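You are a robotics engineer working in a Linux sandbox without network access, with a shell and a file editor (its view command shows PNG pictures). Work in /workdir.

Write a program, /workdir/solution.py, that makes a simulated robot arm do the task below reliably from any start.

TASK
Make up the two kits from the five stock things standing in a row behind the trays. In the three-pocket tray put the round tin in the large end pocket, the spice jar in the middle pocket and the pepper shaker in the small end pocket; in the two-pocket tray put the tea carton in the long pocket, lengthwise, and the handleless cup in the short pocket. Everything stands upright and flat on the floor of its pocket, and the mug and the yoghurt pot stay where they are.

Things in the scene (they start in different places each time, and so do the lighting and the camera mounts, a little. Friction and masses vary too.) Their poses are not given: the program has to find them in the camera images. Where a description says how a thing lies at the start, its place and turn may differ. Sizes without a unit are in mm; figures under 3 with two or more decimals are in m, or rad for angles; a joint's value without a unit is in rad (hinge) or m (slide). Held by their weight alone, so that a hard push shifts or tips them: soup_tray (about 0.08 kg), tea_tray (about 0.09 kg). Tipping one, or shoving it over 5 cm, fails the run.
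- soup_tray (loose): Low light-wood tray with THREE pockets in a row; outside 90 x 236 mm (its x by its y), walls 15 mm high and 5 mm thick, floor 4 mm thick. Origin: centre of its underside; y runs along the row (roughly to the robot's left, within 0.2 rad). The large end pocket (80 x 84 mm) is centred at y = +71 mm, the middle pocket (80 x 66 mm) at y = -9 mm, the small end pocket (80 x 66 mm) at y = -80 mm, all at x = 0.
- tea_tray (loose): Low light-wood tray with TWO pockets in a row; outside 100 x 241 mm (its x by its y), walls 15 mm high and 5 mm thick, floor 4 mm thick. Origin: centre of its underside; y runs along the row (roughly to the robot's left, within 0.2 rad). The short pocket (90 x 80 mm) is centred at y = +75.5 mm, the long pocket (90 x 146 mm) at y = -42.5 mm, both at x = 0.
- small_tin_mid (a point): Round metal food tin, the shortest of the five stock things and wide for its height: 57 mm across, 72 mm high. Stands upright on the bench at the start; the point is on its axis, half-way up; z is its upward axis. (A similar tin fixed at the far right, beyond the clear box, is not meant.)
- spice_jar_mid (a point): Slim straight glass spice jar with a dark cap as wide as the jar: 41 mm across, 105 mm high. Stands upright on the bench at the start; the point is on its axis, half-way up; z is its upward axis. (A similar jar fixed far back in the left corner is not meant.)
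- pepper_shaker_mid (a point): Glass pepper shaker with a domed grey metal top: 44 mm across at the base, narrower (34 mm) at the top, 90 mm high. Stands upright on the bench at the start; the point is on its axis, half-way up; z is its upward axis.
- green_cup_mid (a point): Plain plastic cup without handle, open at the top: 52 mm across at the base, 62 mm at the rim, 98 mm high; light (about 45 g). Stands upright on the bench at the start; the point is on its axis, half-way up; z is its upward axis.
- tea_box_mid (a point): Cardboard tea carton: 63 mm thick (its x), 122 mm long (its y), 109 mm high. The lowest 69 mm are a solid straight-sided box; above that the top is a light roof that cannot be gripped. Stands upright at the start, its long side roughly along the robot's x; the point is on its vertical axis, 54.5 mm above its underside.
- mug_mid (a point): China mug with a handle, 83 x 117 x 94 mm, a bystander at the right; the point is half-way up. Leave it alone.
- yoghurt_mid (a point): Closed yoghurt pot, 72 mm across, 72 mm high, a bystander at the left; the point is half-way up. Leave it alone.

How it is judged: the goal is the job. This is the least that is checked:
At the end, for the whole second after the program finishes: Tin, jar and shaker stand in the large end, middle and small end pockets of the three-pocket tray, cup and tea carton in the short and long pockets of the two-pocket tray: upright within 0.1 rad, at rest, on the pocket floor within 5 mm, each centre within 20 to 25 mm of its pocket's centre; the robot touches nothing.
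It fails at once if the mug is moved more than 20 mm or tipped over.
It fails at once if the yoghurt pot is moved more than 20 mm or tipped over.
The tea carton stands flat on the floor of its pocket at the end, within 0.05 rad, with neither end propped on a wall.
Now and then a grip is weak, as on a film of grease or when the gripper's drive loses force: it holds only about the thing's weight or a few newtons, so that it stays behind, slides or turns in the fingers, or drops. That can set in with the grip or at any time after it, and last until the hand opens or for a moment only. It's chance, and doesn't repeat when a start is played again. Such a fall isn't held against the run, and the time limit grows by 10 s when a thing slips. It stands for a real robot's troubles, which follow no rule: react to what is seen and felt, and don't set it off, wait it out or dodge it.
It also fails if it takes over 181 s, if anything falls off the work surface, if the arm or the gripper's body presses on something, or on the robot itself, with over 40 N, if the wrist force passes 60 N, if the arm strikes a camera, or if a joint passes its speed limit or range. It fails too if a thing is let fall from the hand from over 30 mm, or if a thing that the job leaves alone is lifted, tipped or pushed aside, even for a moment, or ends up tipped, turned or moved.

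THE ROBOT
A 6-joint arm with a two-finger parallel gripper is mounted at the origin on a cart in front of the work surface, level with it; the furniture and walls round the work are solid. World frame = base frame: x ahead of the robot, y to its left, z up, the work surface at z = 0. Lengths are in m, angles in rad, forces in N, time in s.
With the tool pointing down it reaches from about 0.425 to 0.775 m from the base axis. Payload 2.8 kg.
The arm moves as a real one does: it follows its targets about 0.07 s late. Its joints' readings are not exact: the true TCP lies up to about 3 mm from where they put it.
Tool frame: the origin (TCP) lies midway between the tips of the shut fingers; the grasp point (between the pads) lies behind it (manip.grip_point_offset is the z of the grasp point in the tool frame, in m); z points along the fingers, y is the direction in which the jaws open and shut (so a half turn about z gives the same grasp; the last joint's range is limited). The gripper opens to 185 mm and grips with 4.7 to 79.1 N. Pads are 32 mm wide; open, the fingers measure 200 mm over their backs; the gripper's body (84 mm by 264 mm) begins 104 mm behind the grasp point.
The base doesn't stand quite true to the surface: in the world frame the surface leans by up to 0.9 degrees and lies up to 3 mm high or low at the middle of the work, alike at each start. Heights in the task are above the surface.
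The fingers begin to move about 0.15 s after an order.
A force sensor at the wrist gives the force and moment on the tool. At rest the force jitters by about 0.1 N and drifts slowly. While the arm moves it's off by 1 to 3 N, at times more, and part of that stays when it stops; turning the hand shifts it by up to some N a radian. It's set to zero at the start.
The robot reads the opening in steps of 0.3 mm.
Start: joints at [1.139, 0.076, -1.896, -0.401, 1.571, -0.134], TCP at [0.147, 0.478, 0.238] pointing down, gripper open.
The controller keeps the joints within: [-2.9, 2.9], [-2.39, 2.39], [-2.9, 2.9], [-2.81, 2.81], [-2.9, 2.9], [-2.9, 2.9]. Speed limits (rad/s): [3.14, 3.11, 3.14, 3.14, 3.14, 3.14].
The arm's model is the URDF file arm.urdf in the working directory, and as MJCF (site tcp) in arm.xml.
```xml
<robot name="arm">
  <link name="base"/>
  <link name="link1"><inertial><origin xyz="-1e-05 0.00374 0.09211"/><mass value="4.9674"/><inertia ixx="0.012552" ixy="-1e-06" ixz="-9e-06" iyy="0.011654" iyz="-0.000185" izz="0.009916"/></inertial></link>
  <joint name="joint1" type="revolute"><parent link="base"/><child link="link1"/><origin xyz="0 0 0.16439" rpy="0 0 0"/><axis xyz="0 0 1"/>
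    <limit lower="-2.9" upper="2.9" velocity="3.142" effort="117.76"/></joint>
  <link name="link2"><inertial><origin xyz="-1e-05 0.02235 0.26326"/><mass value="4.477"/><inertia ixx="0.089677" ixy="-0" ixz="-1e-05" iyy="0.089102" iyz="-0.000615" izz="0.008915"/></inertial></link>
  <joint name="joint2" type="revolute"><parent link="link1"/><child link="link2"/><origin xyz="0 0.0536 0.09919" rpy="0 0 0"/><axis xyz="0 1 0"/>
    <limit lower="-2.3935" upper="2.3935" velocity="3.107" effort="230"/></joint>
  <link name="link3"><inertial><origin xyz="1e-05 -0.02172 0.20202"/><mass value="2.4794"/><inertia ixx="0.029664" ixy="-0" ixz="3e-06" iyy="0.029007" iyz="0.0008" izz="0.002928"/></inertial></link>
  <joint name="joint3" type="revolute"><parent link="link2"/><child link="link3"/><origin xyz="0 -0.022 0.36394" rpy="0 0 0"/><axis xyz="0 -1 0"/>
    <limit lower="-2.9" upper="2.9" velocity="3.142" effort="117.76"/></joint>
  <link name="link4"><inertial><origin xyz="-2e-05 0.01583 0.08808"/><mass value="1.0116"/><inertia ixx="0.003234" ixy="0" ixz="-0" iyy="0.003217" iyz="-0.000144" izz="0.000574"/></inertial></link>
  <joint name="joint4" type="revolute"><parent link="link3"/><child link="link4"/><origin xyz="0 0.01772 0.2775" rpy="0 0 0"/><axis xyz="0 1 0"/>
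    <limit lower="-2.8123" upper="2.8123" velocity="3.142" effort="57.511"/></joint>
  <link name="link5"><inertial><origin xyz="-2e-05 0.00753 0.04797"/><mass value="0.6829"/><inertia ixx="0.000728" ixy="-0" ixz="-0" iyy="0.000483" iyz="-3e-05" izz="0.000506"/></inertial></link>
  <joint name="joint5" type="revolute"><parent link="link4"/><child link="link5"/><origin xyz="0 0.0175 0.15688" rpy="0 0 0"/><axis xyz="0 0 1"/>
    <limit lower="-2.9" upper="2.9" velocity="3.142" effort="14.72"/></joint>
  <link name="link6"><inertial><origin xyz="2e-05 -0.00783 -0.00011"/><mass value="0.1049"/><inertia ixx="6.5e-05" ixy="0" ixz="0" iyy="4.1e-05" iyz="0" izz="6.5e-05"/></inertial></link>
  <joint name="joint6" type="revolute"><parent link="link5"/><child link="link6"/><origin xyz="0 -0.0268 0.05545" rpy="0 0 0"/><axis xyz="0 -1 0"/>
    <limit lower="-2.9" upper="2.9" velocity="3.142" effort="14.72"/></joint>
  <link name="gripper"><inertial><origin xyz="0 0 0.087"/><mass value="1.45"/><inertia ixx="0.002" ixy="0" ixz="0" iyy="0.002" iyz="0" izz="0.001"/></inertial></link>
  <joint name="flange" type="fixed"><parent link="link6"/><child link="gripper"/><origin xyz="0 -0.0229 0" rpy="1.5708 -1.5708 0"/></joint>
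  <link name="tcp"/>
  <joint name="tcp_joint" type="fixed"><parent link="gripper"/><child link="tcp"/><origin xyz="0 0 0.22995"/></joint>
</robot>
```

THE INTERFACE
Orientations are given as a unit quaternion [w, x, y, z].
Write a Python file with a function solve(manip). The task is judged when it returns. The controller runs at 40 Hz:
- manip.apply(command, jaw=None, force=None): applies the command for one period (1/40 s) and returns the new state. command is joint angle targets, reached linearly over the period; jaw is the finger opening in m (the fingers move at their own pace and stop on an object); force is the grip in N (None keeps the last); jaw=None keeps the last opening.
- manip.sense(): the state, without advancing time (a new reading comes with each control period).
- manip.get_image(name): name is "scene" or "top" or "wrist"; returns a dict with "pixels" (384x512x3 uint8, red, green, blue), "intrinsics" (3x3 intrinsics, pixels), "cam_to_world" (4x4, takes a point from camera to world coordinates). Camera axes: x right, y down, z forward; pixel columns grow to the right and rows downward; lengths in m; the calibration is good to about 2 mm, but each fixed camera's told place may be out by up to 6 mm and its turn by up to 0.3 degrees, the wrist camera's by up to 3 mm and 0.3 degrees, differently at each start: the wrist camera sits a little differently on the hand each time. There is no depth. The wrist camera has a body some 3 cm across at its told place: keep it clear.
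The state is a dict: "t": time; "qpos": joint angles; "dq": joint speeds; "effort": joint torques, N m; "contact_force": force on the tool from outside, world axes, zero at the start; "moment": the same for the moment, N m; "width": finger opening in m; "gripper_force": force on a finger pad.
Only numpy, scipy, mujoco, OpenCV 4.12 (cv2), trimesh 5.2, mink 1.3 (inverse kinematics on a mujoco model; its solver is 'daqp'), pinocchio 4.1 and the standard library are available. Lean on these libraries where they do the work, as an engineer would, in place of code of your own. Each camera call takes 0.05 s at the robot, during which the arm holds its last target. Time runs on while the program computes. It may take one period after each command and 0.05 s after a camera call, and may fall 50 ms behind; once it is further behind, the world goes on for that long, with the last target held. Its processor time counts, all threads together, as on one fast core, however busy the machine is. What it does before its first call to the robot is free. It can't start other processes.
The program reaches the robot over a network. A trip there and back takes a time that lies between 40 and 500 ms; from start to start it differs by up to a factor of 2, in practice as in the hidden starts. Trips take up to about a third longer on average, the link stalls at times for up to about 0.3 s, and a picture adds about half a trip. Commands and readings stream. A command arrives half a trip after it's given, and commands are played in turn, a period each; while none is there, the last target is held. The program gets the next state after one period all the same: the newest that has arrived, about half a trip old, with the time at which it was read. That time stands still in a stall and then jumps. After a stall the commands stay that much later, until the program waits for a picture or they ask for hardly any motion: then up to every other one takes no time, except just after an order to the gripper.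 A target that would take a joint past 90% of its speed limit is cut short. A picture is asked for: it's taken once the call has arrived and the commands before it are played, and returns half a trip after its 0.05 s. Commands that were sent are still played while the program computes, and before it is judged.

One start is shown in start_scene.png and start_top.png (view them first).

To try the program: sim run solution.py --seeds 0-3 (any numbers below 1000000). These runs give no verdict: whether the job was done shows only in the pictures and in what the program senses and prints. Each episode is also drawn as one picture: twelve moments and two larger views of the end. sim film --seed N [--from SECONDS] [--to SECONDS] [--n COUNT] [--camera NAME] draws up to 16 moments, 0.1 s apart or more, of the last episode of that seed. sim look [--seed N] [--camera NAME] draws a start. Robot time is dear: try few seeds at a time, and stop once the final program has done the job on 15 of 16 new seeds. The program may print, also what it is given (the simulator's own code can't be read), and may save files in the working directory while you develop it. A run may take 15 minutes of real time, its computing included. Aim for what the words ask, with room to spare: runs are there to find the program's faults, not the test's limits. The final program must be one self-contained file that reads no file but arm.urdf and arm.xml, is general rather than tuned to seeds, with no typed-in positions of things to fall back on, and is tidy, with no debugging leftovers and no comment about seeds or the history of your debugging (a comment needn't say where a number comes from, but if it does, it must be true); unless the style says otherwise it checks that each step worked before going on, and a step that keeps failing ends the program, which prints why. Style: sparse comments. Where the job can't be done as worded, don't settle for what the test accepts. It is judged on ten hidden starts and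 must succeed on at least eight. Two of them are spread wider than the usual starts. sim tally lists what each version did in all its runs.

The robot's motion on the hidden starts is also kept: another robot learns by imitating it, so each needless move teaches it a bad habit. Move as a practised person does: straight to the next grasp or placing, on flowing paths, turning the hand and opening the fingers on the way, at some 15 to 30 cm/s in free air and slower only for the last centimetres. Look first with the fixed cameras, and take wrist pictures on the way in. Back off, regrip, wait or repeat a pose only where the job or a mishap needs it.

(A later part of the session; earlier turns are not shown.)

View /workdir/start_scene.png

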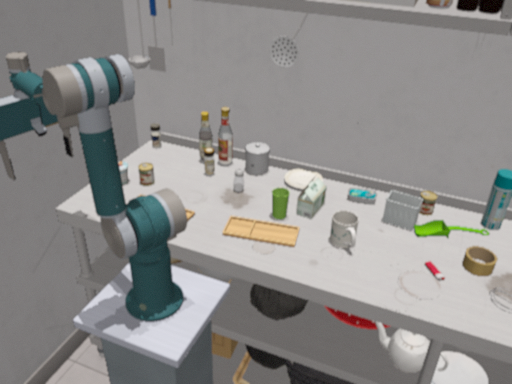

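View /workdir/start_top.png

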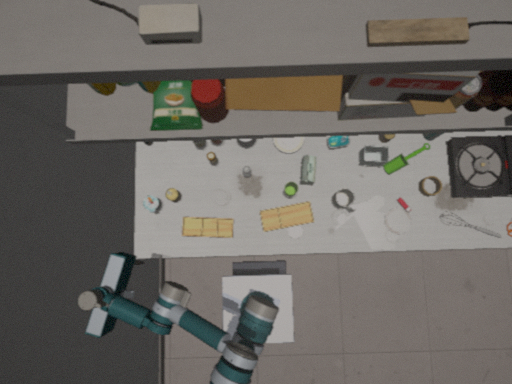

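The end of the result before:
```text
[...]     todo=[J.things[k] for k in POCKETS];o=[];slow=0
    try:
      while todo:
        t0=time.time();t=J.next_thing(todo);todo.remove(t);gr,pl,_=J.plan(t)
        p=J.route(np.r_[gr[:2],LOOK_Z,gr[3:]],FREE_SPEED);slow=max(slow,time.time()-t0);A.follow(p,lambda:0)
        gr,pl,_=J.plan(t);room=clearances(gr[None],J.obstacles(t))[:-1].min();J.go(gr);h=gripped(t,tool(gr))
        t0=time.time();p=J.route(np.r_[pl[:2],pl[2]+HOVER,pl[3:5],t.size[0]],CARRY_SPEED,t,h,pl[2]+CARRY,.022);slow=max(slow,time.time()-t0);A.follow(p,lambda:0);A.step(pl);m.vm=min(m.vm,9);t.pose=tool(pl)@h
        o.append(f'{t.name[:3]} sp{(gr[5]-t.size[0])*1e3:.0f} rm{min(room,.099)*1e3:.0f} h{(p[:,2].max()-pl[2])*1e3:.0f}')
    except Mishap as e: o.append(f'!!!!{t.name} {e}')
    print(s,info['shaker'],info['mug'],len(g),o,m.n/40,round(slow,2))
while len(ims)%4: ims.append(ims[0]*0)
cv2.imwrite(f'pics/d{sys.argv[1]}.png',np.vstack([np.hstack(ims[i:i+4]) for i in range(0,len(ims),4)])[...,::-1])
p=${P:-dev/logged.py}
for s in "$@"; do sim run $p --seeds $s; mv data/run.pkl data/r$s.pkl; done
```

```bash
cd /workdir && cat -n solution.py | sed -n 898,1100p; cat dev/logged.py; cat dev/drop.py; sim tally
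```

```text
   898	    def move(self, thing):
   899	        """Picks the thing up and sets it down; True if it surely stands in its pocket."""
   900	        arm = self.arm
   901	        grasp, place, site = self.plan(thing)
   902	        if self.troubled or not thing.exact or thing.name in ("shaker", "carton"):
   903	            x, y, _ = thing.on_axis(thing.size[2] / 2)
   904	            self.go(np.array([x, y, LOOK_Z, grasp[3], 0, grasp[5]]))
   905	            if not (self.spot(thing, x, y, 0.04) if thing in self.troubled else
   906	                    thing in self.update(arm.look()[0], thing)):
   907	                raise Mishap("it is not where it was expected")
   908	            if self.in_pocket(thing):
   909	                return True
   910	            self.guesses = []
   911	            grasp, place, site = self.plan(thing)
   912	
   913	        def aim(held):
   914	            return self.hands_for(thing, held, self.pocket(thing) if site is None else site, [place[3]])[0]
   915	
   916	        upright = lean(thing.pose) < 0.1
   917	        self.go(grasp)
   918	        held = self.grip(thing)
   919	        place = aim(held)
   920	        self.carry(thing, held, place)
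   921	
   922	        view, wrist = arm.look()
   923	        self.check_hold(thing, held)
   924	        old = held  #DBG
   925	        held, slipped = fit_in_hand(view, thing, wrist, held)
   926	        print("  held", ((held - old)[:3, 3] * 1e3).round(1), held[:3, 2].round(2), slipped, arm.state["width"], arm.state["t"], place.round(3))  #DBG
   927	        thing.pose = wrist @ held
   928	        self.update(view, busy=thing)
   929	        better = aim(held)
   930	        lowest = min(place[2], better[2]) - (0 if upright else 0.008)
   931	        if next(self.easiest([better], 0, thing), None):
   932	            place = better
   933	        unsure = slipped or not upright
   934	        touch = self.set_down(thing, held, place, lowest, unsure)
   935	        return not unsure and abs(touch - place[2]) < 0.004
   936	
   937	    def grip(self, thing):
   938	        """Closes the fingers, anew if they lack force, and returns the thing's pose in the tool frame."""
   939	        arm = self.arm
   940	        for _ in range(3):
   941	            arm.wait(lambda: arm.gripping() or arm.empty(), 1.5, jaw=0.0)
   942	            print("  grip", arm.hand.round(3), arm.state["t"], arm.state["width"], arm.state["gripper_force"])  #DBG
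   943	            held = gripped(thing, arm.sensed())
   944	            if abs(arm.state["width"] - np.ptp(moved(held, thing.hull)[:, 1])) > 0.012:
   945	                break
   946	            if arm.gripping():
   947	                return held
   948	            self.let_go()
   949	        raise Mishap("the fingers did not get a firm hold")
   950	
   951	    def check_hold(self, thing, held):
   952	        if self.arm.state["width"] < 0.6 * thing.size[0]:
   953	            thing.pose = standing(*(self.arm.sensed() @ held)[:2, 3])
   954	            raise Mishap("it slipped out of the fingers")
   955	
   956	    def carry(self, thing, held, place):
   957	        """Brings the thing to just over its place, high enough that a slip can't drag it into a tray."""
   958	        arm = self.arm
   959	        for height in CARRY + np.array([0, 0.03, 0.06]):
   960	            width, bumped = arm.state["width"], arm.force_alarm(12)
   961	            hover = np.r_[place[:2], place[2] + HOVER, place[3:5], width]
   962	            path = self.route(hover, CARRY_SPEED, thing, held, place[2] + height, 0.022)
   963	            if arm.follow(path, lambda: arm.lost_hold(width) or bumped(), jaw=0.0):
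   964	                return
   965	            felt = np.linalg.norm(path[:, :3] - arm.sensed()[:3, 3], axis=1).argmin()
   966	            arm.follow(arch(arm.hand, arm.hand + (0, 0, 0.015, 0, 0, 0), arm.hand[2] + 0.015, FREE_SPEED), arm.empty)
   967	            if arm.wait(arm.empty, 0.5):
   968	                thing.pose = standing(*path[max(felt - 8, 0), :2])
   969	                raise Mishap("it slipped out of the fingers")
   970	            if np.linalg.norm(arm.hand[:2] - hover[:2]) < 0.006:
   971	                return
   972	        raise Failure(f"the {thing.name} keeps meeting something on the way")
   973	
   974	    def set_down(self, thing, held, place, lowest, unsure):
   975	        """Lowers the thing until it touches, at the latest just under `lowest`, and lets go.
   976	
   977	        Returns the hand's height at the touch, or infinity if none was felt."""
   978	        arm = self.arm
   979	        zero, width = min(arm.state["contact_force"][2], 4), arm.state["width"]
   980	
   981	        def touched():
   982	            return arm.state["contact_force"][2] - zero > 3 or arm.lost_hold(width)
   983	
   984	        goal = np.r_[place[:2], min(place[2] + (0.010 if unsure else 0.003), arm.hand[2]), place[3:5], 0]
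   985	        path = arch(arm.hand, goal, arm.hand[2], 0.12, fall=0.5 * (arm.hand[2] - goal[2]))
   986	        lowest = max(lowest, place[2] - clearances(place[None], [])[0, 0] + 0.003)
   987	        depth = max(goal[2] - lowest, 0) + 0.0017
   988	        creep = depth * profile(depth, 0.009 if unsure else 0.014, 0.2)
   989	        path = np.vstack([path, np.tile(goal, (max(len(creep) - 6, 0), 1))])
   990	        path[-len(creep):, 2] -= creep
   991	        path[:, 5] = 0
   992	        for hand in path:
   993	            arm.step(hand)
   994	            if touched():
   995	                break
   996	        arm.wait(lambda: touched() or arm.sensed()[2, 3] < arm.hand[2] + 0.0004, 1.3)
   997	        touch = arm.sensed()[2, 3] if touched() else np.inf
   998	        print("  touch", round((touch - place[2]) * 1e3, 1), round((arm.hand[2] - place[2]) * 1e3, 1), round(arm.state["contact_force"][2] - zero, 1), arm.state["t"])  #DBG
   999	        thing.pose = tool(place) @ held
  1000	        self.check_hold(thing, held)
  1001	        if touched():
  1002	            arm.hand[2] = np.clip(touch - 0.001, arm.hand[2], arm.hand[2] + 0.004)
  1003	        arm.wait(lambda: False, 0.25, jaw=place[5])
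  1004	        return touch
  1005	
  1006	    def let_go(self):
  1007	        """Opens the fingers after a mishap, if they are shut on something."""
  1008	        arm = self.arm
  1009	        if arm.hand[5] == 0 and arm.state["width"] > 0.025:
  1010	            opening = arm.state["width"] + 0.018
  1011	            arm.wait(lambda: arm.state["width"] > opening - 0.004, 1.5, jaw=opening)
  1012	
  1013	    def unconfirmed(self):
  1014	        """Withdraws the hand and returns the things that no camera shows in their pockets."""
  1015	        arm = self.arm
  1016	        if arm.hand[2] < 0.18:
  1017	            self.go(np.r_[arm.hand[:2], 0.19, arm.hand[3], 0, arm.hand[5]])
  1018	        left = [self.things[name] for name in POCKETS]
  1019	        for camera in ("wrist", "top", "scene"):
  1020	            view = arm.look()[0] if camera == "wrist" else View(self.manip.get_image(camera))
  1021	            for thing in sorted(left, key=lambda t: t.colour == "warm"):
  1022	                if thing.colour == "warm" and not view.searching:
  1023	                    view.discount(self.trays)
  1024	                if view.shown(thing, thing.pose) > 0.5:
  1025	                    pose, score = refine(view, thing, thing.pose, 0.009, least=0.6)
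  1026	                    print("    check", camera, thing.name, round(float(score), 2), ((pose - thing.pose)[:2, 3] * 1e3).round(1))  #DBG
  1027	                    near = np.linalg.norm(pose[:2, 3] - thing.pose[:2, 3]) < (0.01 if view.close else 0.016)
  1028	                    if near and score > (thing.good if view.close else 0.75 * thing.good + 0.05):
  1029	                        left.remove(thing)
  1030	            if not left:
  1031	                break
  1032	        return left
  1033	
  1034	    def stow(self, todo):
  1035	        while todo:
  1036	            thing = self.next_thing(todo)
  1037	            self.tries[thing.name] += 1
  1038	            if self.tries[thing.name] > TRIES:
  1039	                raise Failure(f"the {thing.name} is not in its pocket after {TRIES} tries")
  1040	            print(thing.name, self.arm.state["t"])  #DBG
  1041	            try:
  1042	                sure = self.move(thing)
  1043	            except Mishap as mishap:
  1044	                print(f"The {thing.name}: {mishap}.")
  1045	                self.let_go()
  1046	                sure = False
  1047	            if sure or self.inspect(thing):
  1048	                todo.remove(thing)
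  1049	
  1050	    def inspect(self, thing):
  1051	        self.troubled.add(thing)
  1052	        self.locate(thing)
  1053	        return self.in_pocket(thing)
  1054	
  1055	    def run(self):
  1056	        self.guesses = survey(self.things, View(self.manip.get_image("top")), View(self.manip.get_image("scene")))
  1057	        todo = [self.things[name] for name in POCKETS]
  1058	        while todo:
  1059	            self.stow(todo)
  1060	            todo = [thing for thing in self.unconfirmed() if not self.inspect(thing)]
  1061	
  1062	
  1063	def solve(manip):
  1064	    try:
  1065	        Job(manip).run()
  1066	        print("Both kits are made up.")
  1067	    except (Failure, Mishap) as failure:
  1068	        print(f"Stopped: {failure}.")
import pickle,time
exec(compile(open('/workdir/solution.py').read(),'solution','exec'))
_solve=solve
class Rec:
    def __init__(s,m): s.m=m;s.log=[];s.pics=[];s.grip_point_offset=m.grip_point_offset
    def sense(s): return s.m.sense()
    def apply(s,q,jaw=None,force=None):
        r=s.m.apply(q,jaw=jaw,force=force);s.log.append((np.array(q),jaw,r));return r
    def get_image(s,n):
        r=s.m.get_image(n);s.pics.append(dict(r,name=n,s=s.m.sense(),k=len(s.log),poses={k:t.pose for k,t in JOB[0].things.items()}));return r
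JOB=[];_i=Job.__init__
def _init(s,m): JOB.append(s);_i(s,m)
Job.__init__=_init
def solve(manip):
    r=Rec(manip)
    try: _solve(r)
    finally: pickle.dump((r.pics,r.log,{k:t.pose for k,t in JOB[0].things.items()}),open('/workdir/data/run.pkl','wb'))
exec(compile(open('/workdir/dev/logged.py').read(),'logged','exec'))
rng=np.random.default_rng()
_follow=Arm.follow;_carry=Job.carry;WHO=open('/workdir/dev/who.txt').read().split();NOW=[None]
def carry(self,thing,held,place):
    NOW[0]=thing.name in WHO
    if NOW[0]: WHO.remove(thing.name)
    return _carry(self,thing,held,place)
Job.carry=carry
def follow(self,path,alarm,jaw=None):
    if jaw is None or not NOW[0]: return _follow(self,path,alarm,jaw)
    NOW[0]=False
    k=int(len(path)*rng.uniform(.25,.9));w=self.state['width'];n=[0];ap=self.manip.apply;print('DROP at',k,len(path),path[k,:3].round(3))
    def apply(q,jaw=None,force=None):
        n[0]+=1;return ap(q,jaw=w+.005 if k-6<=n[0]<k+3 else jaw,force=force)
    self.manip.apply=apply
    try: return _follow(self,path,alarm,jaw)
    finally: del self.manip.apply
Arm.follow=follow
version 1, dev/grab.py: 2 runs, on seeds 0-1; peak wrist force 0 N, highest fall 0 mm, largest shift of a thing to be left alone 0 mm
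version 2, dev/grab.py: 60 runs, on seeds 0-59; peak wrist force 0 N, highest fall 0 mm, largest shift of a thing to be left alone 0 mm
version 3, dev/survey.py: 2 runs, on seeds 2,20; peak wrist force 2 N, highest fall 0 mm, largest shift of a thing to be left alone 0 mm
version 4, dev/touch.py: 2 runs, on seeds 2,11; peak wrist force 60 N, highest fall 0 mm, largest shift of a thing to be left alone 0 mm
version 5, dev/logged.py: 7 runs, on seeds 0,2-3,12,16,20; peak wrist force 21 N, highest fall 1 mm, largest shift of a thing to be left alone 0 mm
version 6, dev/dropdata.py: 2 runs, on seeds 3,11; peak wrist force 15 N, highest fall 52 mm, largest shift of a thing to be left alone 0 mm
version 7, dev/drop.py: 2 runs, on seeds 7-8; peak wrist force 53 N, highest fall 61 mm, largest shift of a thing to be left alone 0 mm
The program as it stands hasn't run.
```

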